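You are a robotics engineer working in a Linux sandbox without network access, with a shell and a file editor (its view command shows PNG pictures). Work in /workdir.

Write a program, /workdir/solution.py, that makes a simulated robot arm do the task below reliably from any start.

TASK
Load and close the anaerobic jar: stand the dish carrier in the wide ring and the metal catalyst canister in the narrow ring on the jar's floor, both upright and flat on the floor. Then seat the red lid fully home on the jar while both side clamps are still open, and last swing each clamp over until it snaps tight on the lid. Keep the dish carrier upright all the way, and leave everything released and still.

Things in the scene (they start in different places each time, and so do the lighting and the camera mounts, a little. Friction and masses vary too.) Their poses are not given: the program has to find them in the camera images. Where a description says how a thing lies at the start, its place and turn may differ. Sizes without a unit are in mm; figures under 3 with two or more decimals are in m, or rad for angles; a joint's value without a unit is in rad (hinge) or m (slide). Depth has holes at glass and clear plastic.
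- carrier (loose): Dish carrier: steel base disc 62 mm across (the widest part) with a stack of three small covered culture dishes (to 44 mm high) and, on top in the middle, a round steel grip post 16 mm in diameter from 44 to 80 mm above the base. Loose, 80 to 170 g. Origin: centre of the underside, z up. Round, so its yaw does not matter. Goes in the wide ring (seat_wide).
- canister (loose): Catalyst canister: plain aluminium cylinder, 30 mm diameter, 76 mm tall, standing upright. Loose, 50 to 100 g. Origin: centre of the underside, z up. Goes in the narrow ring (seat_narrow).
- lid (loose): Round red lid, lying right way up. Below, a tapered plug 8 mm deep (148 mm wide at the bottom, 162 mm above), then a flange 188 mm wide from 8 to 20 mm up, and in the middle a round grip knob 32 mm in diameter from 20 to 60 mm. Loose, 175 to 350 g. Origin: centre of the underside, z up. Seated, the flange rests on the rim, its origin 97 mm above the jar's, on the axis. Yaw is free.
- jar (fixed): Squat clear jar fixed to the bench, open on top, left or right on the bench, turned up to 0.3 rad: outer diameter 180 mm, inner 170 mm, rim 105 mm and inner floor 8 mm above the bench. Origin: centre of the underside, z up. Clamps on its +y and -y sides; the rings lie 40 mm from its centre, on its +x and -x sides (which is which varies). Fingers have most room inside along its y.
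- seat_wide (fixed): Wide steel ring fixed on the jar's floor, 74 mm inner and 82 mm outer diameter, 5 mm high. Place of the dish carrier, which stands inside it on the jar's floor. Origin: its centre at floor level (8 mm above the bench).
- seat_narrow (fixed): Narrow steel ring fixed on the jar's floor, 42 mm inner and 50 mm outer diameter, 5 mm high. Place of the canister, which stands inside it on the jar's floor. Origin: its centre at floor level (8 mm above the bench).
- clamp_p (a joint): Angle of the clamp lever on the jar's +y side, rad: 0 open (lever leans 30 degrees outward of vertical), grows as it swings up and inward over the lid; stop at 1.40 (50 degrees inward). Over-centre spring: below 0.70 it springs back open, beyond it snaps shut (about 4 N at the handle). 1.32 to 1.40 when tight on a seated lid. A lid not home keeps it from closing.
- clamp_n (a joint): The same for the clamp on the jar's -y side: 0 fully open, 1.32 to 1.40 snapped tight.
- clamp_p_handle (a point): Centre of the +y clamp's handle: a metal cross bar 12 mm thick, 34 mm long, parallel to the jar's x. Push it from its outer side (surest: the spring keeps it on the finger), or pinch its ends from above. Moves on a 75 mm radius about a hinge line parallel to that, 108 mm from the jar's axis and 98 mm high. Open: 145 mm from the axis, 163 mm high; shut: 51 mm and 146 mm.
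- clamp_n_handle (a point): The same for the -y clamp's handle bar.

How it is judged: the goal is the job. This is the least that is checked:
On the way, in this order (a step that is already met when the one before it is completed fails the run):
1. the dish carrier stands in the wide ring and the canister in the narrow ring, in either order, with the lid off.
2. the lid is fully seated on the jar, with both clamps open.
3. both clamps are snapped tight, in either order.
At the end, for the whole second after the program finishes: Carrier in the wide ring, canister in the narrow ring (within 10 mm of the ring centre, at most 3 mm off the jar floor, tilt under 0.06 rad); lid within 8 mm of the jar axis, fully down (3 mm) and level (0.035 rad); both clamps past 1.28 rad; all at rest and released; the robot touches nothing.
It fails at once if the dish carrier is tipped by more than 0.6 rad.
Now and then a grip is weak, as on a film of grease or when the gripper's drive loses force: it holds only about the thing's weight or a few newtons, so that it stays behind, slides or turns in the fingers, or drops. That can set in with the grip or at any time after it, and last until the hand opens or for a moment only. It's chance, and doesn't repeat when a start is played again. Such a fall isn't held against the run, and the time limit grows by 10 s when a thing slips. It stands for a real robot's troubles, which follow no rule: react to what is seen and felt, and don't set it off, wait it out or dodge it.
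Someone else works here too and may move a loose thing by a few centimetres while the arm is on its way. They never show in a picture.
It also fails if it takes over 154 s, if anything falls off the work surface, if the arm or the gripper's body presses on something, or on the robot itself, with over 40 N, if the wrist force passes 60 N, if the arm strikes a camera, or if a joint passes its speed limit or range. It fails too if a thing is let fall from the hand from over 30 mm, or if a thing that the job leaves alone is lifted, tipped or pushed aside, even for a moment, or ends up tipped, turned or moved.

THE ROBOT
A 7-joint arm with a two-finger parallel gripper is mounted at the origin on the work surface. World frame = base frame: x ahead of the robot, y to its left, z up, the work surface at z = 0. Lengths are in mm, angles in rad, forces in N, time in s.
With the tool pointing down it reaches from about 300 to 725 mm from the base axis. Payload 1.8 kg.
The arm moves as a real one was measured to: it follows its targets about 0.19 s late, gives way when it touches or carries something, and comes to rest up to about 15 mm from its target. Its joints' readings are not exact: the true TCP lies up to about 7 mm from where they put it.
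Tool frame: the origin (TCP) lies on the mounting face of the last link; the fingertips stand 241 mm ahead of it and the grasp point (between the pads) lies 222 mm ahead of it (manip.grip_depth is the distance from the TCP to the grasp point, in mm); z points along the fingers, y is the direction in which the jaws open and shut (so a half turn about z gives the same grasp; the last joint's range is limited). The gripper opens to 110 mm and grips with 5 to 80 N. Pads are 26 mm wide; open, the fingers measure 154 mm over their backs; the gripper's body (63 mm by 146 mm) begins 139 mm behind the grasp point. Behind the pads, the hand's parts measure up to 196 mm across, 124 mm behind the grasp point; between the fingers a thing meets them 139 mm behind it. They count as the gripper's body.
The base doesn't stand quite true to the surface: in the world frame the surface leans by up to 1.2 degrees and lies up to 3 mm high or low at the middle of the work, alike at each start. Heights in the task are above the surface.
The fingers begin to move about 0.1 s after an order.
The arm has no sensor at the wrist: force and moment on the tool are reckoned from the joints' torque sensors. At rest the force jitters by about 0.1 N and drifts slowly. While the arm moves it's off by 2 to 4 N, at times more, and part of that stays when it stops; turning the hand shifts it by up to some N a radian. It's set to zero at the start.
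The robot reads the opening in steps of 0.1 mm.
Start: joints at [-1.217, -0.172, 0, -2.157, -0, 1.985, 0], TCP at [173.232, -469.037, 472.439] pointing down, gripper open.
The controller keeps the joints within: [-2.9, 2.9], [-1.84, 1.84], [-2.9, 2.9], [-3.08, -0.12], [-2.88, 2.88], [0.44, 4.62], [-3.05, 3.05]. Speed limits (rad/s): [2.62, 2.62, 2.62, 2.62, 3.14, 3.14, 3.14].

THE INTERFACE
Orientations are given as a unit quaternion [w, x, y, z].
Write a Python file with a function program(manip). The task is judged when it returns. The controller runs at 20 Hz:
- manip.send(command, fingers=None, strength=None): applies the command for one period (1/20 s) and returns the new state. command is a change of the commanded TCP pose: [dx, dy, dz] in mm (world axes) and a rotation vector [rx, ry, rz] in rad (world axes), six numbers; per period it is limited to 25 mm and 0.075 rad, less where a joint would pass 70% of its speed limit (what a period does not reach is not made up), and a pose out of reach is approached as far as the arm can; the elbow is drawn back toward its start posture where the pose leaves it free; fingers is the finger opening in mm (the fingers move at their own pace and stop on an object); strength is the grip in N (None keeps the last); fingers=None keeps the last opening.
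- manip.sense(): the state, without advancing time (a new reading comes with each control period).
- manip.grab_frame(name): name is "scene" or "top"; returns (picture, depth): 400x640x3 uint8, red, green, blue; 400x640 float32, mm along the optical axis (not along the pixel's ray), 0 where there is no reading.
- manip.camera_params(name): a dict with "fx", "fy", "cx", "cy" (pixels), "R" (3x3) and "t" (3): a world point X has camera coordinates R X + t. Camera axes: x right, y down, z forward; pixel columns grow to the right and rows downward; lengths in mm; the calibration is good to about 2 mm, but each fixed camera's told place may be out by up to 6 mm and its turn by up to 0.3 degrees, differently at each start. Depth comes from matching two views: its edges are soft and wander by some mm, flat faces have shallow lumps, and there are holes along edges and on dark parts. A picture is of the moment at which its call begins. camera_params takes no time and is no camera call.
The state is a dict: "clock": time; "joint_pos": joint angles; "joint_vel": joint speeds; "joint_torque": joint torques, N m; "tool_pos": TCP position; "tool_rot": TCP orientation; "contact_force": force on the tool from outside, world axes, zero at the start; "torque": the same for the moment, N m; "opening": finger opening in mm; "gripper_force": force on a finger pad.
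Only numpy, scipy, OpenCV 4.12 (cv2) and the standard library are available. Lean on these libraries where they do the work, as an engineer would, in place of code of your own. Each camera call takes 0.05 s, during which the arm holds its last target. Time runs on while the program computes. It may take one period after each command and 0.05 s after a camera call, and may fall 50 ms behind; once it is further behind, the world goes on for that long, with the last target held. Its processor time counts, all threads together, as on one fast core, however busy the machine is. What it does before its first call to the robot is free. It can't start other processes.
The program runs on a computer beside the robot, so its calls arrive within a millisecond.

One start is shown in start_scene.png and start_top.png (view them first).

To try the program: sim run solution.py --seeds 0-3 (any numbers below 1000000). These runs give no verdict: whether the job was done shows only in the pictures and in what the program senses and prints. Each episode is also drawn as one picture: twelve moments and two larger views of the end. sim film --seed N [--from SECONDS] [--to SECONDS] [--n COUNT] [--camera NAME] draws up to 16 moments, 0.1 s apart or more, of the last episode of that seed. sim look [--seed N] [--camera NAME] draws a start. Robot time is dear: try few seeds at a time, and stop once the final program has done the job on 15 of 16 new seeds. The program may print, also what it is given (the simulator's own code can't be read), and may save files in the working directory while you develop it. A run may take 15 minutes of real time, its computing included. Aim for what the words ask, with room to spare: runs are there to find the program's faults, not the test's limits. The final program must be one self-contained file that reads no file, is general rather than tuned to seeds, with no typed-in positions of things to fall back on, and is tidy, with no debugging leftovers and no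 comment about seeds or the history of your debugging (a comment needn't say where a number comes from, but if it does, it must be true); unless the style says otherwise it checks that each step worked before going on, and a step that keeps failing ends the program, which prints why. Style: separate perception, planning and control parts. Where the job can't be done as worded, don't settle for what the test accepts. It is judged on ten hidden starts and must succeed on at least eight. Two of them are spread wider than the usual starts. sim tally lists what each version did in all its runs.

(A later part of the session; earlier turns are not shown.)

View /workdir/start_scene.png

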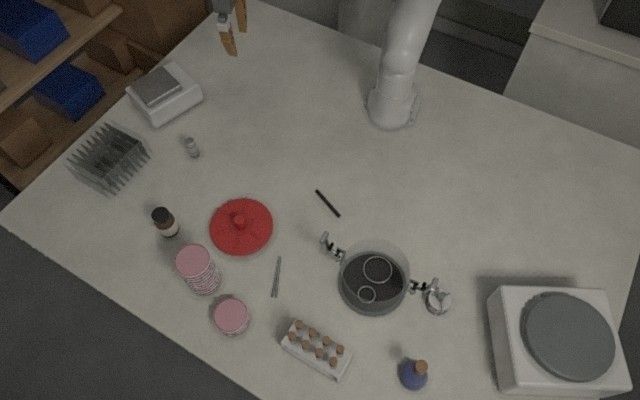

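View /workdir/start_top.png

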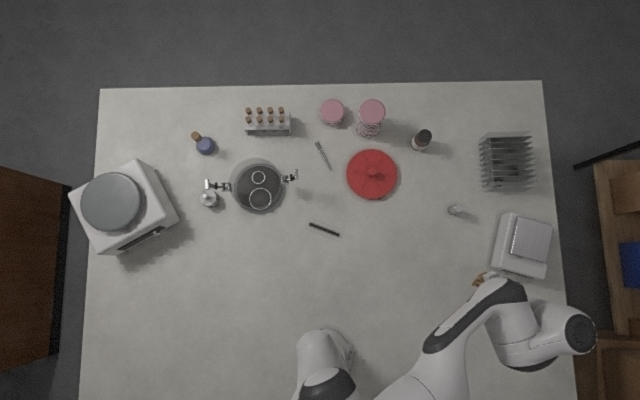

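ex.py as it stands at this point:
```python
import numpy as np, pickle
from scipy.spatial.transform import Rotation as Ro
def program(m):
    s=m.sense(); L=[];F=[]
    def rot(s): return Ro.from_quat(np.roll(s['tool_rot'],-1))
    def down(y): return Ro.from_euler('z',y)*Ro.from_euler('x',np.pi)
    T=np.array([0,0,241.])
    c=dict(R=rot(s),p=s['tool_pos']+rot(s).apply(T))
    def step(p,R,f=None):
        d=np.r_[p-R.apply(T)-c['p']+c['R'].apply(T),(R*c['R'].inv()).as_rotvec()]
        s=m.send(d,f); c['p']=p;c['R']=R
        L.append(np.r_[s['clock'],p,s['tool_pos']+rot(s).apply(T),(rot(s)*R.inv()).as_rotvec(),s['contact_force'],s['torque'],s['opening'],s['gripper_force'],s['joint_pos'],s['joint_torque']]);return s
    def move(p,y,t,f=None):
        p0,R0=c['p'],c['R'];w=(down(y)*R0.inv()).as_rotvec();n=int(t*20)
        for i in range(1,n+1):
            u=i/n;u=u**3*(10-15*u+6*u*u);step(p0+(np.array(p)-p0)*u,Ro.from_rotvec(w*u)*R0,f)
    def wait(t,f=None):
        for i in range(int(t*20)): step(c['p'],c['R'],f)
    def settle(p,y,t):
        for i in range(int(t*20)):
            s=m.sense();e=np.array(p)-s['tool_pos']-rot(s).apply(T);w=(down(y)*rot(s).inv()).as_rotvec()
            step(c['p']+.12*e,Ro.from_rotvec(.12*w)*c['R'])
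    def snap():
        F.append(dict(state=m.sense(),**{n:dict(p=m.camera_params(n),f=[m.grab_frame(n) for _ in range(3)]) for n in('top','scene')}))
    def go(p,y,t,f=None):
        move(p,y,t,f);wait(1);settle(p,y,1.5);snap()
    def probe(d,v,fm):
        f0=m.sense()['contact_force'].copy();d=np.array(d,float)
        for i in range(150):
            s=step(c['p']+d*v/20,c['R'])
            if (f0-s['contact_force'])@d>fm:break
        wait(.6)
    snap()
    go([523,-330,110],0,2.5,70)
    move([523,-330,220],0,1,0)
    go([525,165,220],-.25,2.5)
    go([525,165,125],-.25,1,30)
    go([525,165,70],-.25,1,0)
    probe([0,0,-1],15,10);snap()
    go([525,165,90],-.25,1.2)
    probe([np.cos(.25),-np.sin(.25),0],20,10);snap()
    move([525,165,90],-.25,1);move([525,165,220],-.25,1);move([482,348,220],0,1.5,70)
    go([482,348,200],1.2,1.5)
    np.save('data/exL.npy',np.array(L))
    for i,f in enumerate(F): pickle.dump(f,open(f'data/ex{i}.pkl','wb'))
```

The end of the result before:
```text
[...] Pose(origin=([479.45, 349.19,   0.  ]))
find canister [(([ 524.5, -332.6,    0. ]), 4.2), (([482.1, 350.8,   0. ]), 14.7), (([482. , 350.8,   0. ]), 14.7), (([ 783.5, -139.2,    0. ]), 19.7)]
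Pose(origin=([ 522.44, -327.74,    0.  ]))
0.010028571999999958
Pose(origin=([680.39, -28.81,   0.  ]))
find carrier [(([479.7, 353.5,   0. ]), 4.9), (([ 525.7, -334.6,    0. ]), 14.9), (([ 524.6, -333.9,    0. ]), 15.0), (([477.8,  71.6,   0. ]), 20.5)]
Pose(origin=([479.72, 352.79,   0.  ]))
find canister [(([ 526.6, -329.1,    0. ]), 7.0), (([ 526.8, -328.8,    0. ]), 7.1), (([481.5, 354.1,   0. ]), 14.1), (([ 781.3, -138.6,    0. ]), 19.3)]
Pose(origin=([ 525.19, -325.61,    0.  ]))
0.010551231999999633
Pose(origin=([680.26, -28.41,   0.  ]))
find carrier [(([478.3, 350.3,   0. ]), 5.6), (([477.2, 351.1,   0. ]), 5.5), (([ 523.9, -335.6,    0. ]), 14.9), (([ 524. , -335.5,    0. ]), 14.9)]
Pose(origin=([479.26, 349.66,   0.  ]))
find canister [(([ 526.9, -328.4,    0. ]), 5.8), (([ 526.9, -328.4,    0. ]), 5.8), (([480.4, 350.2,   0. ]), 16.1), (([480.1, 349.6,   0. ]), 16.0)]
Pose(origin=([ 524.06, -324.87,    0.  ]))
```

```bash
cd /workdir; cat > src/3_plan.py <<'E'
# ------------------------------------------------------------------- planning

def hand_rotation(yaw, axis=UP):
    """The hand pointing against the axis, its jaws moving square to the yaw."""
    return tilt_to(axis) * Rotation.from_euler("xz", [np.pi, yaw])


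def surface_points(thing, pose):
    rings = [circle(r, 36) + z * UP for radius, bottom, top in thing.shape
             for r in np.arange(radius, 0, -15) for z in (bottom, top)]
    return pose.origin + tilt_to(pose.axis).apply(np.concatenate(rings))


def hand_clearance(cloud, tip, rotation, opening):
    """Least sideways gap between the hand, coming in along its fingers, and the points."""
    local = rotation.inv().apply(cloud - tip)
    x, y, behind = np.abs(local[:, 0]), np.abs(local[:, 1]), 2 - local[:, 2]
    half_y = opening / 2 + np.minimum(5 + 0.42 * behind, 43)
    body = behind > 150
    gap = np.maximum(x - np.where(body, 32, PAD_HALF_WIDTH), y - np.maximum(half_y, 73 * body))
    return np.min(gap[behind > 0], initial=100.0)


@dataclass
class Grasp:
    yaw: float
    opening: float
    centring_yaw: float = None  # a quarter turn from yaw, if there is room to turn


class Planner:
    """Keeps a map of the bench and chooses grasps and routes in it."""
    HEADROOM = 35.0

    def __init__(self, jar, clutter, poses):
        self.jar, self.poses = jar, dict(poses)
        wall = [jar.centre + circle(r, 90) + JAR_RIM * UP for r in (JAR_INNER, JAR_OUTER)]
        clamps = [jar.lever_point(side, 0, length) + x * heading(jar.yaw) + circle(HANDLE_RADIUS, 6)
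                  + HANDLE_RADIUS * UP for side in (1, -1) for length in np.linspace(0, LEVER, 6)
                  for x in np.linspace(-HANDLE_HALF_LENGTH, HANDLE_HALF_LENGTH, 5)]
        other = flat_distance(clutter, jar.centre) > JAR_OUTER + 15
        for side in (1, -1):
            other &= flat_distance(clutter, jar.lever_point(side, 0, 0.6 * LEVER)) > 65
        for thing, pose in poses.items():
            other &= flat_distance(clutter, pose.origin) > thing.radius + 30
        self.fixed = np.concatenate([clutter[other], *wall, *clamps])
        self.safe_height = self.fixed[:, 2].max() + 25

    def obstacles(self, but):
        return np.concatenate([self.fixed] + [surface_points(thing, pose) for thing, pose in self.poses.items()
                                              if thing is not but and pose is not None])

    def grasp(self, thing, pose):
        """The hand's yaw and opening: with room to turn if possible, and close to the jar's yaw."""
        cloud = self.obstacles(thing)
        cloud = cloud[flat_distance(cloud, pose.origin) < 170]
        tip = pose.above(thing.grip_height)
        turns = np.radians(np.arange(-90, 91, 15))
        for opening in (thing.opening, thing.grip_width + 20):
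            gaps = np.array([hand_clearance(cloud, tip, hand_rotation(self.jar.yaw + turn, pose.axis), opening)
                             for turn in turns])
            sweeps = [(min(gaps[i:i + 7].min(), 20) - abs(turns[last]), turns[last], turns[first])
                      for i in range(7) for first, last in ((i, i + 6), (i + 6, i))]
            room, last, first = max(sweeps)
            if room > 6 and pose.tilt == 0:
                return Grasp(self.jar.yaw + last, opening, self.jar.yaw + first)
        return Grasp(self.jar.yaw + turns[np.argmax(np.minimum(gaps, 20) - np.abs(turns))], opening)

    def carry(self, thing, start, goal):
        """Waypoints of the thing's origin: out from under anything, up, and across to above the goal."""
        cloud = self.obstacles(thing)
        route = []
        if not self.jar.surrounds(start):
            high = cloud[(cloud[:, 2] > start[2] + 45) & (flat_distance(cloud, start) < thing.radius + 80)]
            spots = start + np.concatenate([np.zeros((1, 3))] + [circle(r, 16) for r in (10, 20, 30, 40)])
            start_up = max(spots, key=lambda spot: np.min(flat_distance(high, spot), initial=thing.radius + 18)
                           - 0.1 * flat_distance(spot, start))
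            if flat_distance(start_up, start) > 0:
                route, start = [start + 30 * UP, start_up + 45 * UP], start_up
        line = (goal - start)[:2]
        share = np.clip((cloud - start)[:, :2] @ line / max(line @ line, 1.0), 0, 1)
        below = flat_distance(cloud, start[:2] + share[:, None] * line) < thing.radius + 25
        height = np.max(cloud[below, 2], initial=JAR_RIM) + self.HEADROOM
        return route + [at_height(start, height), at_height(goal, height)]

    def clamp_stroke(self, side):
        """Fingertip waypoints that lead a handle from its outer side to well past the dead centre."""
        outward = side * heading(self.jar.yaw + np.pi / 2)
        behind = (HANDLE_RADIUS + PAD_HALF_WIDTH) * outward - 15 * UP
        arc = [self.jar.lever_point(side, angle) + behind for angle in np.linspace(0, 1.15, 12)]
        return [arc[0] + 14 * outward] + arc


E
cat > src/4_ctl.py <<'E'
# -------------------------------------------------------------------- control

def ease(u):
    u = np.clip(u, 0, 1)
    return u ** 3 * (10 - 15 * u + 6 * u ** 2)


class Arm:
    """Moves the point between the fingertips in the bench frame, and feels for contact.

    The arm is soft and late, so a PI loop on the error to the delayed target
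    takes out what friction and load leave.
    """
    DELAY = 4  # periods
    P_GAIN, I_GAIN = 0.3, 0.14
    SPEED, ACCELERATION, TURN_SPEED = 450.0, 900.0, 1.3
    BUMP_FORCE = 22.0

    def __init__(self, manip, bench_plane):
        self.manip = manip
        self.level, self.origin = tilt_to(plane_normal(bench_plane)), bench_plane[2] * UP
        self.forces = deque(maxlen=40)
        self.held = None
        self.read(manip.sense())
        self.target, self.target_rotation = self.tip, self.rotation
        self.sent = self.tip, self.rotation
        self.targets = deque([self.sent] * (self.DELAY + 1), maxlen=self.DELAY + 1)
        self.error, self.bias = np.zeros(6), np.zeros(6)
        self.fingers, self.strength = min(self.opening, 110.0), 20.0

    def read(self, state):
        self.rotation = self.level.inv() * Rotation.from_quat(np.roll(state["tool_rot"], -1))
        self.tip = self.level.inv().apply(state["tool_pos"] - self.origin) + self.rotation.apply(FINGER_LENGTH * UP)
        self.forces.append(np.array(state["contact_force"]))
        self.opening, self.pad_force, self.clock = state["opening"], state["gripper_force"], state["clock"]

    def shift_frame(self, offset):
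        """From now on, call p what has been called p + offset."""
        self.origin = self.origin + self.level.apply(offset)
        self.tip, self.target = self.tip - offset, self.target - offset
        self.sent = self.sent[0] - offset, self.sent[1]
        self.targets.extend([(point - offset, rotation) for point, rotation in self.targets])

    def step(self, yielding=None):
        """One period toward the target; errors along the yielding direction are left alone."""
        trim = self.bias + self.P_GAIN * self.error
        tip, rotation = self.target + trim[:3], Rotation.from_rotvec(trim[3:]) * self.target_rotation
        last_tip, last_rotation = self.sent
        turn = (rotation * last_rotation.inv()).as_rotvec()
        turn *= min(1.0, 0.074 / (np.linalg.norm(turn) + 1e-9))
        rotation = Rotation.from_rotvec(turn) * last_rotation
        swing = rotation.apply(FINGER_LENGTH * UP) - last_rotation.apply(FINGER_LENGTH * UP)
        shift = tip - last_tip - swing
        shift *= min(1.0, 24.9 / (np.linalg.norm(shift) + 1e-9))
        self.sent = last_tip + shift + swing, rotation
        self.read(self.manip.send(self.level.apply([shift, turn]).ravel(), self.fingers, self.strength))

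        self.targets.append((self.target, self.target_rotation))
        due, due_rotation = self.targets[0]
        self.error = np.r_[due - self.tip, (due_rotation * self.rotation.inv()).as_rotvec()]
        if yielding is not None:
            self.error[:3] -= (self.error[:3] @ yielding) * yielding
        limit = np.repeat([25.0, 0.07], 3)
        self.bias = np.clip(self.bias + self.I_GAIN * self.error, -limit, limit)
        if self.held and self.opening < self.held.grip_width - 6:
            lost, self.held = self.held, None
            raise StepFailed(f"the {lost.name} slipped out of the fingers")

    def wait(self, seconds):
        for _ in range(round(seconds / PERIOD)):
            self.step()

    def settle(self, tolerance=1.0, patience=1.5):
        for _ in range(round(patience / PERIOD)):
            if (np.linalg.norm(self.target - self.tip) < tolerance
                    and (self.target_rotation * self.rotation.inv()).magnitude() < 0.008 * tolerance):
                return
            self.step()

    def let_up(self):
        """Stop pushing: take the present place as the target."""
        self.target = self.tip
        self.targets.extend([(self.tip, self.target_rotation)] * len(self.targets))

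    def check_bump(self):
        if (np.linalg.norm(self.forces[-1] - self.forces[0]) > self.BUMP_FORCE
                or np.linalg.norm(self.error[:3]) > 35):
            self.let_up()
            self.bias[:] = 0
            self.wait(0.5)
            self.forces.extend([self.forces[-1]] * self.forces.maxlen)
            raise StepFailed("the hand ran into something")

    def move(self, *waypoints, rotation=None, speed=SPEED):
        """Smoothly through the waypoints, corners rounded; the hand turns on the longest level leg."""
        start, start_rotation = self.target, self.target_rotation
        legs = np.diff([start, *waypoints], axis=0)
        lengths = np.linalg.norm(legs, axis=1)
        times = np.maximum(1.875 * lengths / speed, np.sqrt(5.8 * lengths / self.ACCELERATION)) + PERIOD
        turn = np.zeros(3) if rotation is None else (rotation * start_rotation.inv()).as_rotvec()
        facing = start_rotation.apply([1, 0, 0])
        if abs(np.arctan2(facing[1], facing[0]) + turn[2]) > np.pi:  # the last joint cannot go that way round
            turn -= 2 * np.pi * unit(turn)
        turning = np.argmax(np.hypot(legs[:, 0], legs[:, 1]))
        times[turning] = max(times[turning], np.pi / 2 * np.linalg.norm(turn) / self.TURN_SPEED)
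        begins = np.r_[0, np.cumsum(times[:-1] - 0.25 * np.minimum(times[:-1], times[1:]))]
        for now in np.arange(PERIOD, begins[-1] + times[-1] + PERIOD, PERIOD):
            progress = np.clip((now - begins) / times, 0, 1)
            self.target = start + ease(progress) @ legs
            turned = np.sin(np.pi / 2 * progress[turning]) ** 2
            self.target_rotation = Rotation.from_rotvec(turned * turn) * start_rotation
            self.step()
            self.check_bump()

    def trace(self, points, speed):
        """Along a line of close points at a steady speed."""
        points = np.array([self.target, *points])
        along = np.r_[0, np.cumsum(np.linalg.norm(np.diff(points, axis=0), axis=1))]
        for covered in np.arange(0, along[-1], speed * PERIOD) + speed * PERIOD:
            self.target = np.array([np.interp(covered, along, column) for column in points.T])
            self.step()
            self.check_bump()

    def touch(self, direction, distance, speed=25.0):
        """Advance until the fingers or the held thing meet something; the tip's place then, or None."""
        start, trail = self.target, [self.tip] * 3
        free_force = np.mean(list(self.forces)[-8:], axis=0)
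        stride = speed * PERIOD
        for count in range(1, int(distance / stride) + self.DELAY + 3):
            self.target = start + min(count * stride, distance) * direction
            self.step(yielding=direction)
            trail.append(self.tip)
            resistance = (free_force - np.mean(list(self.forces)[-3:], axis=0)) @ direction
            stalled = (trail[-1] - trail[-4]) @ direction < 1.2 * stride
            if resistance > 9 or (stalled and resistance > 4 if self.held else self.pad_force > 0.4):
                self.step(yielding=direction)
                self.let_up()
                return self.tip
        return None

    def slide_fingers(self, opening, speed=60.0):
        count = int(abs(opening - self.opening) / (speed * PERIOD)) + 2
        for self.fingers in np.linspace(self.opening, opening, count)[1:]:
            self.step()
        self.wait(0.2)

    def grip(self, thing):
        self.strength = thing.strength
        self.slide_fingers(thing.grip_width - 2)
        self.fingers = 0.0
        self.wait(0.3)
        if abs(self.opening - thing.grip_width) > 4:
            raise StepFailed(f"the fingers closed to {self.opening:.0f} mm, not on the {thing.name}")
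        self.held = thing

    def release(self):
        self.held = None
        self.slide_fingers(self.opening + 16, speed=40.0)
        self.strength = 20.0


E
cat > src/5_job.py <<'E'
# -------------------------------------------------------------------- the job

def insist(step, *arguments, recover=None, attempts=4):
    """Run a step until it works; one that keeps failing ends the job."""
    for attempt in range(1, attempts + 1):
        try:
            return step(*arguments)
        except StepFailed as failure:
            print(f"{step.__name__}, attempt {attempt}: {failure}")
            reason = failure
        if recover:
            recover()
    raise JobFailed(f"{step.__name__} failed {attempts} times, last because {reason}")


class Job:
    HOVER = 60.0           # fingertips above a thing for the last look at it
    SEAT_TOLERANCE = 2.0

    def __init__(self, manip):
        self.eyes = Eyes(manip)
        bench_plane = insist(self.eyes.calibrate)
        self.jar = self.eyes.jar
        poses = insist(self.find_things)
        self.planner = Planner(self.jar, self.eyes.clutter(), poses)
        self.arm = Arm(manip, bench_plane)
        self.home = self.arm.tip

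    def run(self):
        insist(self.feel_jar, recover=self.withdraw)
        for thing in (CANISTER, CARRIER, LID):
            insist(self.put_in_place, thing, recover=self.withdraw)
        for side in (1, -1):
            insist(self.close_clamp, side, recover=self.withdraw)
        self.withdraw()
        self.arm.wait(0.5)

    def find_things(self):
        self.eyes.look(4)
        poses = {thing: self.eyes.find(thing) for thing in (LID, CARRIER, CANISTER)}
        for thing, pose in poses.items():
            if pose is None:
                raise StepFailed(f"the {thing.name} is not to be seen")
        return poses

    def travel(self, point, rotation, opening):
        """With the empty hand: up, across above everything, and down to the point."""
        arm, height = self.arm, max(self.planner.safe_height, point[2])
        if flat_distance(arm.target, point) < 8:
            route = [point]
        else:
            route = [at_height(arm.target, max(height, arm.target[2])), at_height(point, height), point]
        if arm.target[2] < JAR_RIM + 10 and len(route) > 1:
            arm.move(route.pop(0))
        arm.fingers = opening
        arm.move(*route, rotation=rotation)

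    def withdraw(self):
        """Set down whatever is held, let go, and rise."""
        arm = self.arm
        if arm.held:
            arm.touch(-UP, arm.target[2], speed=50.0)
        if arm.pad_force > 1:
            arm.release()
        arm.move(at_height(arm.target, max(arm.target[2], self.planner.safe_height)))

    def survey(self):
        """Look at the bench with the arm out of the cameras' way."""
        park = self.home * [1, np.sign(self.home[1] * self.arm.tip[1]), 1]
        self.travel(park, hand_rotation(self.jar.yaw), self.arm.fingers)
        self.arm.settle(5.0)
        self.eyes.look(3)

    def feel_jar(self):
        """Touch the jar's wall on four sides and its floor, and shift the arm's frame to match."""
        arm, jar = self.arm, self.jar
        depth = JAR_RIM - 22
        self.travel(jar.point(0, 0, depth), hand_rotation(jar.yaw), 0.0)
        centre = jar.point(0, 0, depth)
        for axis in (heading(jar.yaw), heading(jar.yaw + np.pi / 2)):
            contacts = []
            for direction in (axis, -axis):
                run_up = 125 - (contacts[0] - centre) @ axis if contacts else 50
                arm.move(centre + run_up * direction)
                contacts.append(arm.touch(direction, 50))
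                if contacts[-1] is None:
                    raise StepFailed("the jar's wall is not where it was seen")
            span = (contacts[0] - contacts[1]) @ axis
            dbg("wall", contacts, span)
            if abs(span - 2 * (JAR_INNER - PAD_HALF_WIDTH)) > 18:
                raise StepFailed(f"the fingers found {span:.0f} mm of room, which does not fit the jar")
            centre = centre + ((np.mean(contacts, axis=0) - centre) @ axis) * axis
        beside_rings = centre - 35 * heading(jar.yaw + np.pi / 2) - 8 * jar.wide_side * heading(jar.yaw)
        arm.move(beside_rings, at_height(beside_rings, JAR_FLOOR + 22))
        floor = arm.touch(-UP, 50)
        if floor is None:
            raise StepFailed("the jar's floor is not where it was seen")
        dbg("offset", at_height(centre - jar.centre, floor[2] - JAR_FLOOR))
        arm.shift_frame(at_height(centre - jar.centre, floor[2] - JAR_FLOOR))
        arm.move(jar.point(0, -15, 40))

    def put_in_place(self, thing):
        pose, grasp = self.approach(thing)
        self.planner.poses[thing] = None
        self.pick(thing, pose, grasp)
        self.place(thing)
        self.check_seated(thing)
        self.planner.poses[thing] = Pose(self.jar.seat(thing), UP)

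    def approach(self, thing):
        """Hover over the thing until a fresh look shows it still there."""
        pose = self.planner.poses[thing]
        for _ in range(4):
            if pose is None:
                self.survey()
                pose = self.eyes.find(thing)
                if pose is None:
                    raise StepFailed(f"the {thing.name} is not to be seen")
            grasp = self.planner.grasp(thing, pose)
            yaw = grasp.yaw if grasp.centring_yaw is None else grasp.centring_yaw
            self.travel(pose.above(thing.height + self.HOVER), hand_rotation(yaw, pose.axis), grasp.opening)
            self.arm.settle(3.0)
            self.eyes.look()
            expected, pose = pose, self.eyes.find(thing, near=pose.origin)
            dbg("approach", thing.name, expected, pose, grasp)
            if pose and flat_distance(pose.origin, expected.origin) < 6:
                return expected, grasp
        raise StepFailed(f"the {thing.name} is never where it was last seen")

    def pick(self, thing, pose, grasp):
        """Feel the thing's height, centre it between the fingers both ways, and grip it."""
        arm = self.arm
        arm.fingers = min(thing.feel_opening, grasp.opening)
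        arm.move(pose.above(thing.height + 12))
        arm.settle(2.0)
        contact = arm.touch(-pose.axis, thing.height - thing.feel_height + 26, speed=35.0)
        dbg("felt", contact, pose.above(thing.feel_height))
        if contact is None or abs((contact - pose.above(thing.feel_height)) @ pose.axis) > 9:
            raise StepFailed(f"the {thing.name} is not felt where it was seen")
        pose = Pose(pose.above((contact - pose.origin) @ pose.axis - thing.feel_height), pose.axis)
        arm.move(pose.above(thing.feel_height + 8))
        arm.wait(0.2)
        if thing.grip_height < thing.feel_height:
            arm.slide_fingers(grasp.opening, speed=300.0)
        arm.move(pose.above(thing.grip_height), speed=120.0)
        arm.settle()
        if grasp.centring_yaw is not None:
            arm.slide_fingers(thing.grip_width + 1, speed=45.0)
            dbg("centred", arm.opening, arm.pad_force, arm.tip - arm.target)
            arm.slide_fingers(thing.grip_width + 20, speed=200.0)
            arm.move(arm.target, rotation=hand_rotation(grasp.yaw, pose.axis))
            arm.settle()
        arm.grip(thing)
        dbg("gripped", arm.opening, arm.pad_force, arm.tip - arm.target)

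    def place(self, thing):
        """Carry the held thing to its seat, lower it until it bears, and let go."""
        arm, hold = self.arm, thing.grip_height * UP
        seat = self.jar.seat(thing)
        route = self.planner.carry(thing, arm.target - hold, seat)
        arm.move(*(point + hold for point in route), rotation=hand_rotation(self.jar.yaw))
        arm.settle(3.0)
        contact = arm.touch(-UP, arm.target[2] - (seat + hold)[2] - 30, speed=110.0)
        if contact is None:
            arm.settle()
            contact = arm.touch(-UP, 50, speed=22.0)
        dbg("landed", None if contact is None else contact - hold - seat, arm.opening, arm.pad_force)
        if contact is None:
            raise StepFailed(f"the {thing.name} met nothing on the way down")
        arm.wait(0.25)
        arm.release()

    def check_seated(self, thing):
        """Feel the top of the thing: it stands too high if it is caught on a ring or the rim."""
        arm, top = self.arm, self.jar.seat(thing) + thing.height * UP
        arm.move(at_height(arm.target, max(top[2], arm.target[2]) + 14), speed=150.0)
        arm.settle(3.0)
        arm.slide_fingers(4.0, speed=300.0)
        contact = arm.touch(-UP, arm.target[2] - top[2] + 12)
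        dbg("top", None if contact is None else contact - top)
        if contact is None:
            raise StepFailed(f"the {thing.name} is not standing in its place")
        if abs(contact[2] - top[2]) > self.SEAT_TOLERANCE:
            raise StepFailed(f"the {thing.name} stands {contact[2] - top[2]:+.1f} mm off its seat")

    def close_clamp(self, side):
        """Push the handle over with the side of the shut fingers, then feel how low it lies."""
        arm, jar = self.arm, self.jar
        stroke = self.planner.clamp_stroke(side)
        self.travel(stroke[0], hand_rotation(jar.yaw + np.copysign(np.pi / 2, jar.centre[1])), 0.0)
        arm.settle(2.0)
        arm.trace(stroke[1:], speed=50.0)
        arm.wait(0.3)
        tight = jar.lever_point(side, CLAMP_TIGHT) + HANDLE_RADIUS * UP
        arm.move(at_height(arm.target, tight[2] + 25), tight + 25 * UP)
        arm.settle(2.0)
        contact = arm.touch(-UP, 40)
        dbg("clamp", None if contact is None else contact - tight)
        lowest = jar.lever_point(side, CLAMP_STOP)[2] + HANDLE_RADIUS - 3
        if contact is None or not lowest < contact[2] < tight[2]:
            raise StepFailed("the clamp's handle is not felt where it lies when tight")


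def program(manip):
    try:
        Job(manip).run()
        print("The jar is loaded, closed and clamped.")
    except (JobFailed, StepFailed) as failure:
        print(f"Stopped: {failure}")
E
cat > src/dev_tail.py <<'E'

import pickle, os
np.set_printoptions(precision=1,suppress=True,linewidth=200,legacy='1.25')
_M=[None]
def dbg(*a): print('%.1f'%_M[0].sense()['clock'],' '.join(str(x) for x in a).replace('array','').replace(', axis=([0., 0., 1.])',''))
_program=program
def program(manip):
    _M[0]=manip; L=[]; key=int(abs(manip.camera_params('top')['t'][0])*1e4); print('key',key); V=[]
    _step=Arm.step
    def step(self,yielding=None):
        try: _step(self,yielding)
        finally:
            s=manip.sense(); L.append(np.r_[self.clock,self.target,self.tip,self.error,self.forces[-1],s['torque'],self.opening,self.pad_force,self.held is not None,s['joint_pos']])
    Arm.step=step
    _look=Eyes.look
    def look(self,frames=2):
        _look(self,frames); V.append((manip.sense()['clock'],[(v.colour.astype(np.uint8),(v.depth*10).astype(np.uint16)) for v in self.views]))
    Eyes.look=look
    try: _program(manip)
    finally:
        dbg('end')
        np.save(f'data/L{key}.npy',np.array(L)); pickle.dump(({n:manip.camera_params(n) for n in('top','scene')},V[:20]),open(f'data/V{key}.pkl','wb'))
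E
cat > mk.sh <<'E'
cat src/[1-5]_*.py src/dev_tail.py > dev.py
cat src/[1-5]_*.py | grep -v '^ *dbg(' > solution.py
E
sh mk.sh; time sim run dev.py --seeds 0-1
```

```text
seed 0: ran (111.02 s, 0.42 s of it while the program computed)
  peaks (forces smoothed over 0.04 s; joint_speed as a share of its limit): {'wrist_N': 7.04, 'joint_speed': 0.64}
  printed:
    key 85736
    1.0 find carrier [(([478.4, 352.2,   0. ]), 5.8), (([479.7, 350.9,   0. ]), 5.8), (([ 523.8, -335.4,    0. ]), 15.3), (([ 525.2, -334.9,    0. ]), 15.2)]
    1.1 find canister [(([ 526.1, -328.2,    0. ]), 5.2), (([ 526. , -328.2,    0. ]), 5.2), (([481.9, 350.7,   0. ]), 14.3), (([481.1, 351.2,   0. ]), 14.5)]
    8.5 wall [([584.8, 146.7,  82. ]), ([449.8, 189.5,  84.2])] 141.6489227818575
    12.0 wall [([538.9, 237.8,  82. ]), ([496. ,  99.8,  84.7])] 144.49664068872104
    14.3 offset [ 6.5 -3.  -4. ]
    18.8 find canister [(([ 526.1, -331.2,    0. ]), 6.2)]
    18.8 approach canister Pose(origin=([ 522.5, -325.4,    0. ])) Pose(origin=([ 524.7, -326.3,    0. ])) Grasp(yaw=-0.2949410521749818, opening=60, centring_yaw=1.2758552746199148)
    21.7 felt [ 520.3 -323.9   77.5] [ 522.5 -325.4   76. ]
    25.8 centred 31.122 0.0 [ 0.9 -0.6 -0.4]
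    30.4 gripped 27.378 39.878846542560495 [-1.4  0.6 -0.5]
    37.3 landed [ 0.8  0.2 -0.7] 27.378 39.914026116603054
    41.6 top [3.4 1.4 0.1]
    44.6 find carrier [(([478. , 352.1,   0. ]), 4.8), (([478.3, 352. ,   0. ]), 4.8)]
    44.6 approach carrier Pose(origin=([479.7, 349.5,   0. ])) Pose(origin=([478.7, 349.3,   0. ])) Grasp(yaw=0.22865772342331703, opening=46, centring_yaw=-1.3421386033715794)
    47.8 felt [480.6 349.1  43.5] [479.7 349.5  44. ]
    50.9 centred 17.198999999999998 0.000739687675377354 [-0.9 -0.6 -0. ]
    54.2 gripped 12.636 49.97918797773309 [ 1.4 -0.9  0.2]
    62.7 landed [0.3 0.7 0.3] 12.636 49.98306181922089
    66.1 top [ 0.2  0.5 -0.2]
    69.7 approach lid Pose(origin=([680.4, -29.5,   0. ])) Pose(origin=([680.5, -30.8,   0. ])) Grasp(yaw=-0.2949410521749818, opening=64, centring_yaw=1.2758552746199148)
    72.8 felt [681.  -29.1  21.1] [680.4 -29.5  20. ]
    75.9 centred 33.111000000000004 0.1708678063005209 [-1.   0.4  0. ]
    79.2 gripped 29.016000000000002 59.86964060284663 [ 0.2  1.6 -0.7]
    85.2 landed [ 0.6  0.2 -0.6] 29.016000000000002 59.88133960054256
    88.6 top [ 1.  -0.1  0.2]
    98.8 clamp [ 0.2  0.2 -3.4]
    108.0 clamp [-0.2 -0.1 -3.6]
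    The jar is loaded, closed and clamped.
    109.7 end
seed 1: ran (110.71 s, 0.36 s of it while the program computed)
  peaks (forces smoothed over 0.04 s; joint_speed as a share of its limit): {'wrist_N': 7.48, 'joint_speed': 0.56}
  printed:
    key 306632
    1.0 find carrier [(([ 482. , -296.7,    0. ]), 3.9), (([ 482. , -296.7,    0. ]), 3.9), (([466. , 390.7,   0. ]), 14.9), (([465.2, 389.2,   0. ]), 14.8)]
    1.1 find canister [(([468.7, 390.6,   0. ]), 4.7), (([ 485.3, -292.2,    0. ]), 14.1), (([468.6, 390.6,   0. ]), 4.7), (([ 485.2, -292.3,    0. ]), 14.0)]
    7.6 wall [([663. , -45.4,  81.6]), ([527.8, -76. ,  86.3])] 138.4933097184068
    10.0 wall [([579.4,  -6.3,  83.5]), ([ 618.8, -133.1,   81.9])] 132.73772774695578
    12.0 offset [ 7.5 -7.4  8.1]
    16.5 find canister [(([466.9, 390.7,   0. ]), 4.0)]
    16.5 approach canister Pose(origin=([468.7, 389.2,   0. ])) Pose(origin=([468.3, 390. ,   0. ])) Grasp(yaw=0.26891337920869424, opening=60, centring_yaw=1.8397097060035907)
    19.5 felt [466.7 387.3  74.2] [468.7 389.2  76. ]
    23.6 centred 31.122 0.0469931261613965 [ 0.7  0.7 -0.1]
    26.9 gripped 27.378 39.94726935925428 [-1.1  0.3  0.4]
    35.6 landed [0.6 0.  0.5] 27.378 39.94778010353912
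    39.1 top [ 1.5 -0.3 -0.1]
    43.2 find carrier [(([ 483.9, -295.8,    0. ]), 4.7)]
    43.2 approach carrier Pose(origin=([ 482.7, -296.7,    0. ])) Pose(origin=([ 482.5, -297.2,    0. ])) Grasp(yaw=0.26891337920869424, opening=46, centring_yaw=1.8397097060035907)
    47.1 felt [ 483.  -296.2   44.3] [ 482.7 -296.7   44. ]
    50.2 centred 17.198999999999998 0.1289832964539528 [-1.3  0.3 -0.1]
    53.5 gripped 12.636 49.949530984740704 [1.3 0.  0.4]
    60.2 landed [ 0.8 -0.1 -0.3] 12.636 49.956682180054486
    64.4 top [ 2.3 -0.3 -0.5]
    68.0 approach lid Pose(origin=([512.2, 254.5,   0. ])) Pose(origin=([511.9, 255.9,   0. ])) Grasp(yaw=0.26891337920869424, opening=64, centring_yaw=1.8397097060035907)
    72.2 felt [512.3 254.7  18.2] [512.2 254.5  20. ]
    75.3 centred 33.111000000000004 0.15247116331011057 [-1.1 -0.5  0. ]
    78.6 gripped 29.016000000000002 59.94024279931722 [0.3 1.2 0.2]
    86.3 landed [0.2 0.  0.5] 29.016000000000002 59.920850295302444
    89.7 top [ 1.1 -0.3 -0.3]
    98.5 clamp [ 0.1  0.2 -3.8]
    107.7 clamp [-0.  -0.8 -3.8]
    The jar is loaded, closed and clamped.
    109.4 end
seed 0 drawn, picture: /workdir/pics/film_8_0.png
seed 1 drawn, picture: /workdir/pics/film_8_1.png
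2 run

real	1m16.623s
user	0m0.028s
sys	0m0.000s
```

View /workdir/pics/film_8_1.png

```bash
cd /workdir; cat > pl.py <<'E'
import numpy as np,cv2,sys
L=np.load(f'data/L{sys.argv[1]}.npy');a,b=map(float,sys.argv[2:4]);L=L[(L[:,0]>a)&(L[:,0]<b)]
W=1900;H=220
P=[('tip z',L[:,[3,6]],0,260),('err',L[:,7:10],-12,12),('roterr',L[:,10:13]*1000,-30,30),('F',L[:,13:16],-20,20),('open,pad',L[:,19:21],0,80)]
im=np.full((H*len(P),W,3),255,np.uint8);x=(L[:,0]-a)/(b-a)*W
for t in np.arange(np.ceil(a),b,1 if b-a<30 else 2):
    u=int((t-a)/(b-a)*W);cv2.line(im,(u,0),(u,H*len(P)),(225,)*3);cv2.putText(im,'%d'%t,(u,H*len(P)-4),0,.45,(0,0,0))
for i,(n,Y,lo,hi) in enumerate(P):
    cv2.line(im,(0,H*i),(W,H*i),(0,0,0));cv2.line(im,(0,H*i+H//2),(W,H*i+H//2),(200,)*3);cv2.putText(im,f'{n} {lo}..{hi}',(3,H*i+15),0,.5,(0,0,0))
    for y,c in zip(Y.T,[(0,0,255),(0,160,0),(255,0,0)]): cv2.polylines(im,[np.c_[x,H*(i+1)-np.clip((y-lo)/(hi-lo),0,1)*H].astype(np.int32)],False,c,1,16)
cv2.imwrite('pics/p.png',im)
E
python3 pl.py 306632 0 44; python3 - <<'E'
import numpy as np
np.set_printoptions(precision=1,suppress=True,linewidth=200)
L=np.load('data/L306632.npy')
for r in L[(L[:,0]>4.3)&(L[:,0]<10.2)][::2]: print('%.2f'%r[0],r[1:4],r[4:7],r[13:16],r[19:21])
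E
```

View /workdir/pics/p.png

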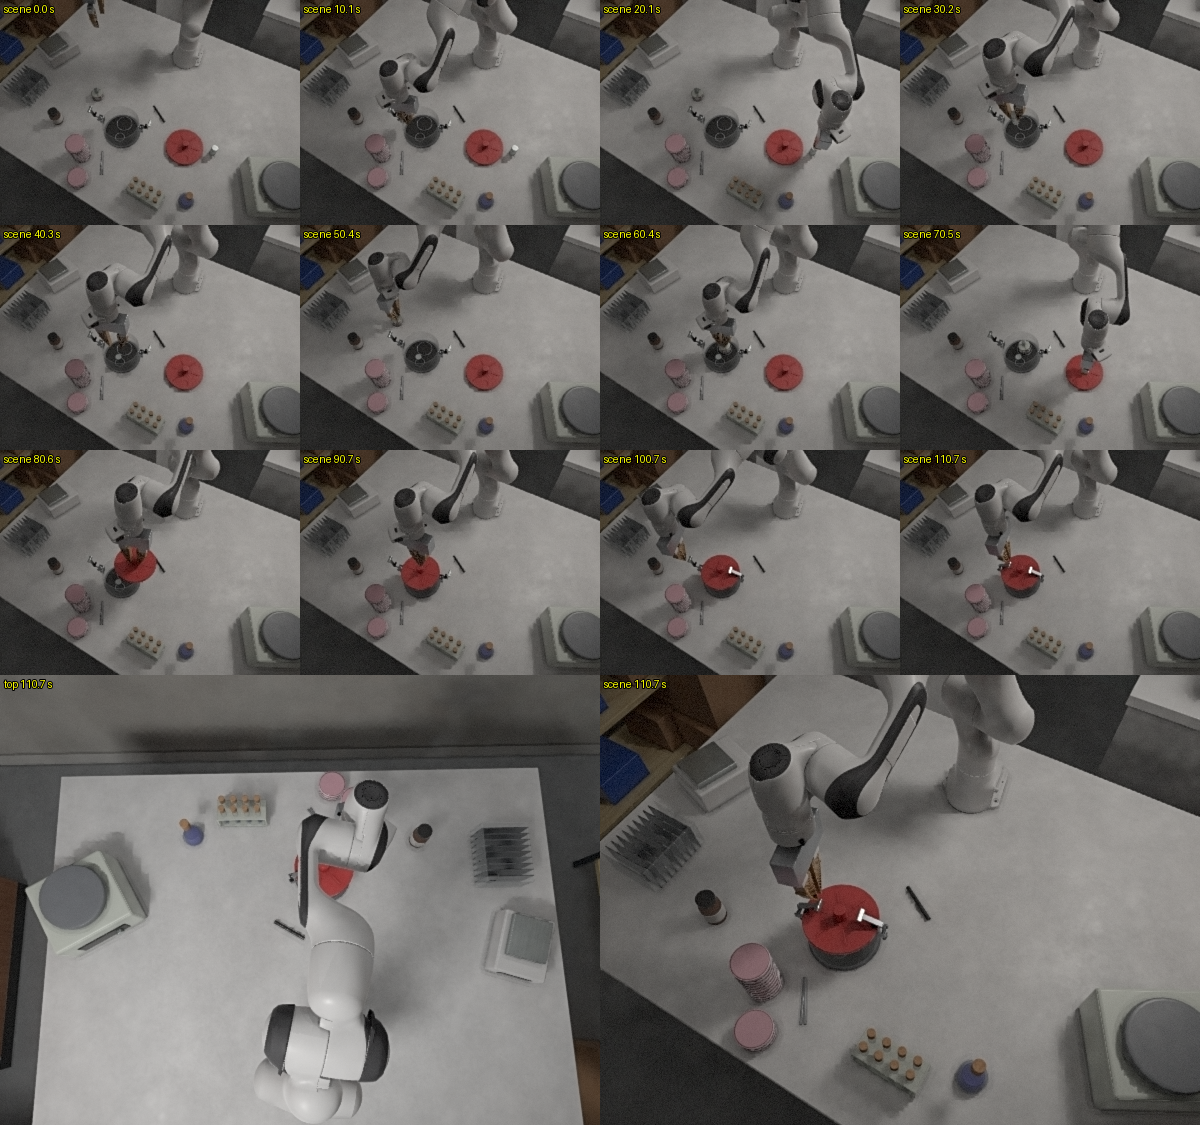

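```text
4.31 [590.4 -62.7  83. ] [588.4 -63.6  92.2] [ 3.5  9.  -3.6] [0.5 0. ]
4.41 [590.6 -62.6  83. ] [587.6 -62.4  78.9] [ 2.   9.1 -1.5] [0.5 0. ]
4.51 [595.  -61.4  83. ] [588.7 -62.2  75.7] [ 1.8  6.9 -1.8] [0.5 0. ]
4.61 [606.1 -58.4  83. ] [591.5 -62.   77.3] [0.2 7.9 1.9] [0.5 0. ]
4.71 [620.5 -54.4  83. ] [596.7 -60.8  80.9] [ 2.6  9.3 -3.1] [0.5 0. ]
4.81 [632.5 -51.1  83. ] [606.3 -58.3  86.6] [1.8 8.7 1.2] [0.5 0. ]
4.91 [638.1 -49.5  83. ] [617.7 -54.3  91. ] [ 0.4  7.4 -0.6] [0.5 0. ]
5.01 [638.6 -49.4  83. ] [627.5 -50.2  91.8] [2.9 9.1 0.9] [0.5 0. ]
5.11 [641.  -48.7  83. ] [634.4 -48.1  88.7] [ 1.8 10.   2.3] [0.5 0. ]
5.21 [643.4 -48.1  83. ] [638.7 -48.4  83.7] [3.5 9.7 0.4] [0.5 0. ]
5.31 [645.8 -47.4  83. ] [641.7 -49.8  79.4] [2.1 9.7 0.3] [0.5 0. ]
5.41 [648.2 -46.7  83. ] [644.6 -50.8  77.7] [1.6 7.2 1.1] [0.5 0. ]
5.51 [650.7 -46.1  83. ] [647.4 -50.7  78.7] [ 1.6  8.5 -0.2] [0.5 0. ]
5.61 [653.1 -45.4  83. ] [650.1 -49.6  81.2] [ 0.5  9.1 -0.8] [0.5 0. ]
5.71 [655.5 -44.7  83. ] [652.5 -48.1  83.8] [ 1.9  7.7 -0.5] [0.5 0. ]
5.81 [657.9 -44.1  83. ] [654.5 -46.9  85.3] [ 1.6  7.1 -0.4] [0.5 0. ]
5.91 [660.3 -43.4  83. ] [656.4 -46.4  85.4] [ 1.1 10.3  0.3] [0.5 0. ]
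6.01 [662.7 -42.8  83. ] [658.4 -46.5  84.3] [ 0.3  8.4 -0.2] [0.5 0. ]
6.11 [665.1 -42.1  83. ] [660.4 -46.4  82.9] [ 1.1  9.2 -1.5] [0.5 0. ]
6.21 [667.5 -41.4  83. ] [662.6 -45.6  81.8] [-0.4  8.9  0.5] [0.5 0.2]
6.31 [668.7 -41.1  83. ] [663.  -45.4  81.6] [-2.   8.4  0.3] [0.5 1.1]
6.41 [661.8 -45.7  81.7] [662.9 -45.4  82. ] [-1.5  8.1  0.4] [0.5 1. ]
6.51 [654.9 -47.4  81.7] [662.7 -46.1  81.8] [2.8 7.7 0.2] [0.5 0.3]
6.61 [640.5 -51.1  81.9] [662.  -47.2  81.2] [3.3 8.6 0. ] [0.5 0. ]
6.71 [619.8 -56.3  82.1] [658.4 -48.8  78.8] [1.8 9.3 0.6] [0.5 0. ]
6.81 [596.1 -62.3  82.4] [649.  -51.4  75.5] [ 4.9 10.5  1.1] [0.5 0. ]
6.91 [573.5 -68.   82.6] [632.6 -55.4  73.9] [ 2.8  8.7 -1. ] [0.5 0. ]
7.01 [555.8 -72.5  82.8] [610.2 -61.5  75.4] [ 1.3  8.1 -0.7] [0.5 0. ]
7.11 [545.4 -75.2  83. ] [585.  -68.8  79.5] [ 1.3  9.4 -0.6] [0.5 0. ]
7.21 [541.9 -76.   83. ] [561.6 -74.9  84.3] [-0.6  7.7  1.4] [0.5 0. ]
7.31 [540.6 -76.4  83. ] [543.8 -77.6  87.9] [-0.5  8.4  2.3] [0.5 0. ]
7.41 [538.2 -77.1  83. ] [533.6 -76.9  89.2] [-0.   9.5  1.6] [0.5 0. ]
7.51 [535.8 -77.7  83. ] [528.4 -75.9  88. ] [1.4 8.5 1.6] [0.5 0. ]
7.61 [534.6 -78.1  83. ] [527.8 -76.   86.3] [ 3.4  9.7 -0. ] [0.5 0.6]
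7.71 [528.7 -74.9  86.2] [527.6 -77.1  85.1] [5.3 9.2 1.8] [0.5 0.9]
7.81 [533.7 -69.1  85.9] [527.2 -77.2  85.4] [6.1 8.1 1. ] [0.5 1.4]
7.91 [543.5 -57.8  85.3] [527.7 -76.2  86.2] [2.8 5.9 0.1] [0.5 0.8]
8.01 [556.1 -43.2  84.6] [529.  -71.9  86.6] [ 3.1  6.6 -0.5] [0.5 0.7]
8.11 [568.5 -29.   83.8] [533.6 -61.2  88. ] [1.4 7.1 0.5] [0.5 0. ]
8.21 [577.5 -18.5  83.3] [542.6 -43.8  89.2] [ 1.3  9.4 -0.3] [0.5 0. ]
8.31 [581.7 -13.7  83. ] [555.2 -24.9  89.6] [ 1.9  9.  -0.8] [0.5 0. ]
8.41 [582.2 -13.1  83. ] [567.6 -10.6  88.2] [ 2.5 11.4 -0.2] [0.5 0. ]
8.51 [581.6 -10.7  83. ] [576.5  -5.6  85.1] [1.6 7.9 1.1] [0.5 1. ]
8.61 [579.5  -6.5  83.5] [581.5  -6.6  81.8] [ 1.7 10.   0.2] [0.5 0. ]
8.71 [580.5 -10.   83.5] [583.   -6.   78.8] [1.8 5.6 3.1] [0.5 2.2]
8.81 [583.5 -20.6  83.5] [583.2  -6.6  78.9] [1.9 9.1 0.5] [0.5 0.4]
8.91 [588.5 -38.3  83.4] [583.2  -8.2  79.4] [0.7 8.7 0.1] [0.5 0. ]
9.01 [594.9 -60.8  83.3] [584.2 -16.2  80.9] [ 4.3  9.2 -1.6] [0.5 0. ]
9.11 [601.5 -84.3  83.2] [587.  -32.4  83.9] [-1.2  9.   0.8] [0.5 0. ]
9.21 [ 607.3 -104.7   83.1] [591.8 -56.4  86.9] [1.2 9.8 0.9] [0.5 0. ]
9.31 [ 611.3 -118.8   83. ] [597.4 -84.4  88.4] [1.7 8.6 0.2] [0.5 0. ]
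9.41 [ 613.2 -125.5   83. ] [ 602.6 -109.8   87.6] [ 2.8  7.2 -0.9] [0.5 0. ]
9.51 [ 613.5 -126.6   83. ] [ 607.  -126.5   84.8] [1.5 8.3 1.7] [0.5 0. ]
9.61 [ 614.2 -129.    83. ] [ 610.8 -132.7   81.3] [1.8 7.3 1.5] [0.5 0. ]
9.71 [ 614.9 -131.4   83. ] [ 613.8 -132.6   79. ] [ 2.3 10.5  0.2] [0.5 0. ]
9.81 [ 615.5 -133.8   83. ] [ 616.3 -132.2   78.8] [-0.4  8.3  0.5] [0.5 0.2]
9.91 [ 616.2 -136.2   83. ] [ 618.1 -132.3   80.3] [-0.3  9.2 -0.5] [0.5 0.1]
10.01 [ 616.5 -137.4   83. ] [ 618.8 -133.1   81.9] [ 1.9  9.7 -0.6] [0.5 0.8]
10.11 [ 618.6 -131.3   82. ] [ 618.7 -133.3   82.4] [2.1 9.7 0.7] [0.5 1. ]
```

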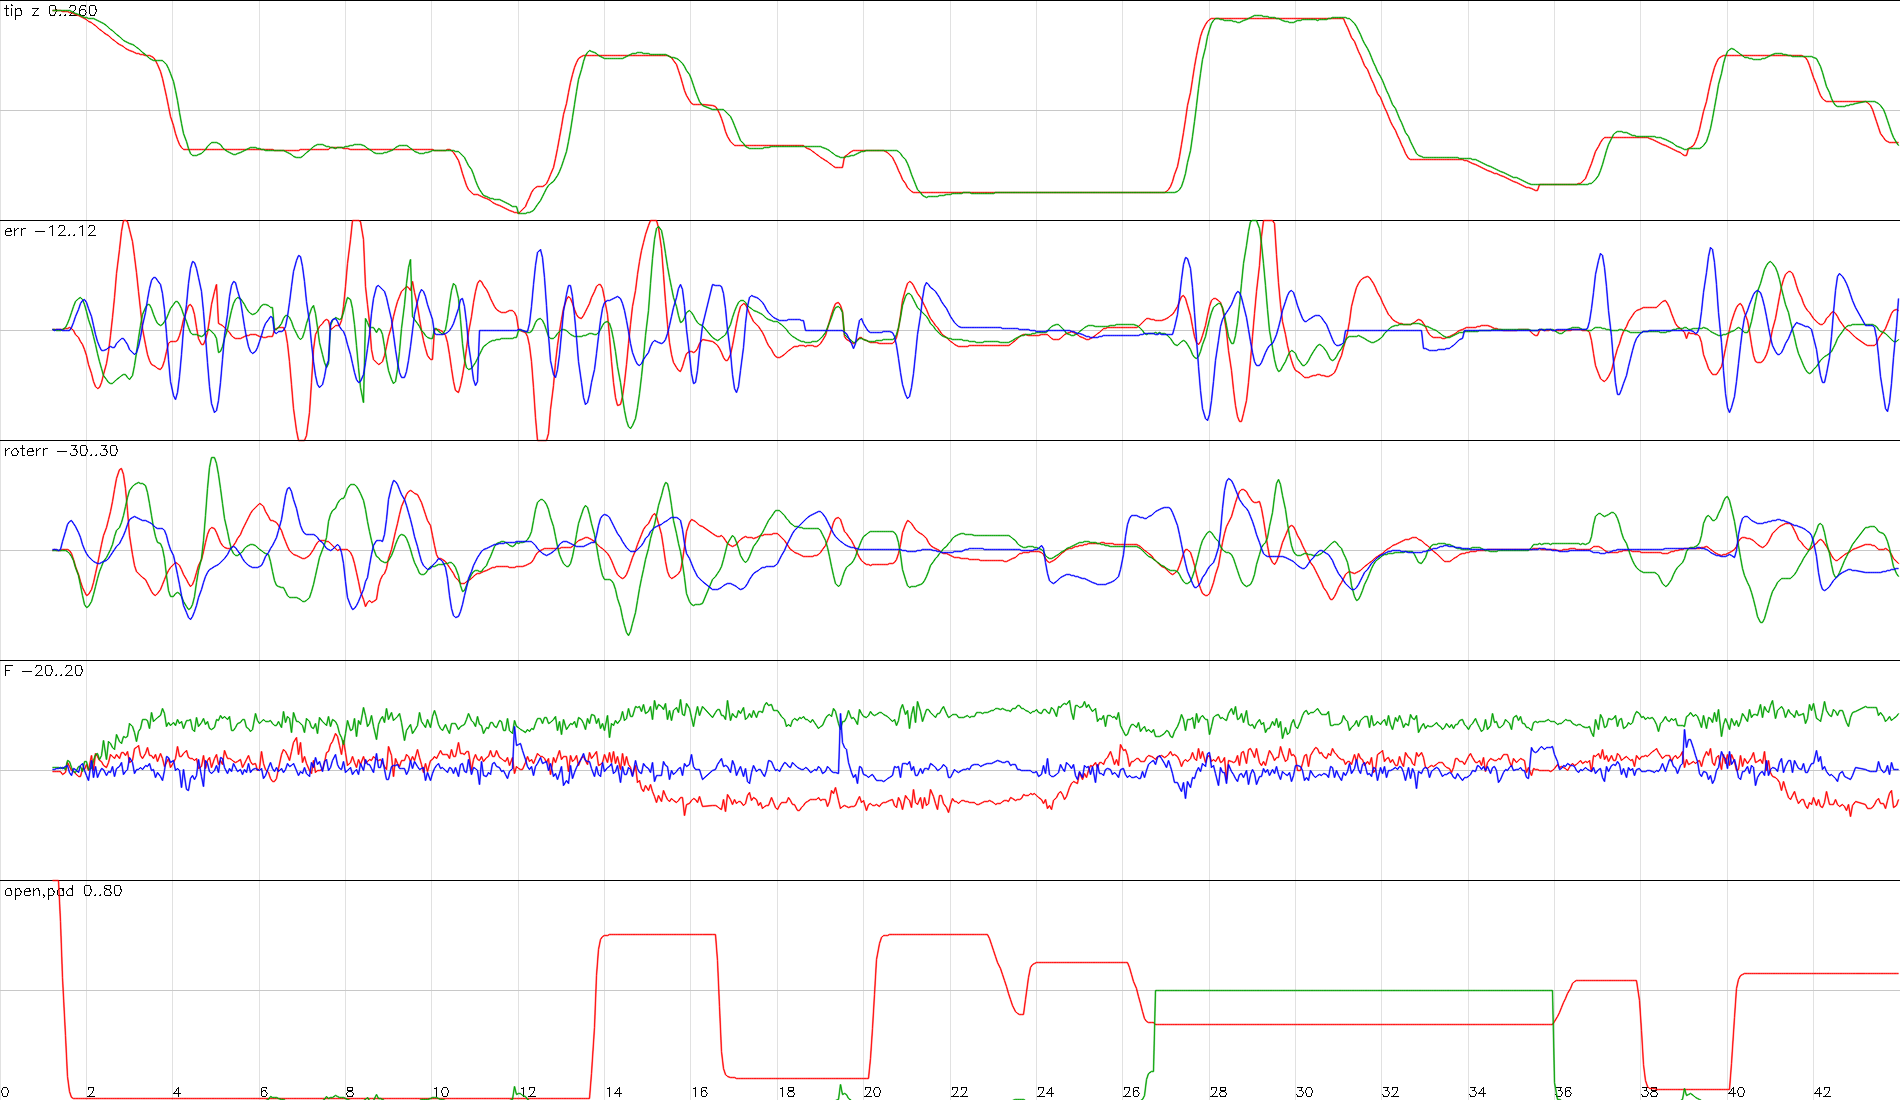

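```bash
cd /workdir; python3 - <<'E'
s=''.join(open(f'src/{n}').read() for n in('1_head.py','2_perc.py','3_plan.py','4_ctl.py'))
s=s.replace("self.bias + self.I_GAIN * self.error","self.bias + self.law(self)")
s+='''
def program(m):
    np.set_printoptions(precision=1,suppress=True,linewidth=200)
    def mk(i,c,ir,cr):
        C=np.repeat([c,cr],3);I=np.repeat([i,ir],3)
        return lambda a:(E.append(a.error.copy()),I*np.clip(a.error,-C,C))[1]
    E=[]
    a=Arm(m,np.zeros(3));a.law=mk(.1,3,.1,.01);a.fingers=0
    p=np.array([580,-60,300.]);a.move(p,rotation=hand_rotation(0));a.settle()
    for P,acc,law in((0,900,(.1,30,.1,.1)),(0,900,(.16,2,.25,.01)),(0,550,(.16,2,.25,.01)),(0,550,(.3,1.2,.35,.008)),(-.2,550,(.16,3,.25,.01))):
        a.P_GAIN=P;a.ACCELERATION=acc;a.law=mk(*law);T=[];M=[];O=[]
        for d in([0,0,-100],[50,0,0],[0,0,50],[-50,0,50]):
            E.clear();a.move(a.target+d);t=a.clock;M.append(np.linalg.norm(np.array(E)[:,:3],axis=1).max());a.settle(1,2);T.append(a.clock-t);E.clear();a.wait(.5);O.append(np.linalg.norm(np.array(E)[:,:3],axis=1).max())
        print(P,acc,law,'settle',np.array(T),'max',np.array(M),'after',np.array(O))
'''
open('g.py','w').write(s)
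E
sim run g.py --seeds 1
```

```text
seed 1: ran (65.25 s)
  peaks (forces smoothed over 0.04 s; joint_speed as a share of its limit): {'wrist_N': 1.61, 'joint_speed': 0.25}
  printed:
    0 900 (0.1, 30, 0.1, 0.1) settle [2.  2.  1.1 2. ] max [ 7.6 12.3  6.1 14.5] after [2.2 2.8 0.6 1.1]
    0 900 (0.16, 2, 0.25, 0.01) settle [1.7 2.  1.8 2. ] max [ 6.7 14.1 10.9 12.9] after [0.7 1.3 2.  1.9]
    0 550 (0.16, 2, 0.25, 0.01) settle [1.3 0.8 1.5 2. ] max [ 5.8 10.7  4.1 15. ] after [1.2 0.9 0.8 3.2]
    0 550 (0.3, 1.2, 0.35, 0.008) settle [1.  2.  1.5 2. ] max [ 7.   8.8  4.3 11.2] after [2.7 1.8 2.2 3.8]
    -0.2 550 (0.16, 3, 0.25, 0.01) settle [1.2 2.  1.2 2. ] max [ 4.8  8.5  4.1 12. ] after [4.3 2.8 3.2 4. ]
seed 1 drawn, picture: /workdir/pics/film_9_1.png
1 run
```

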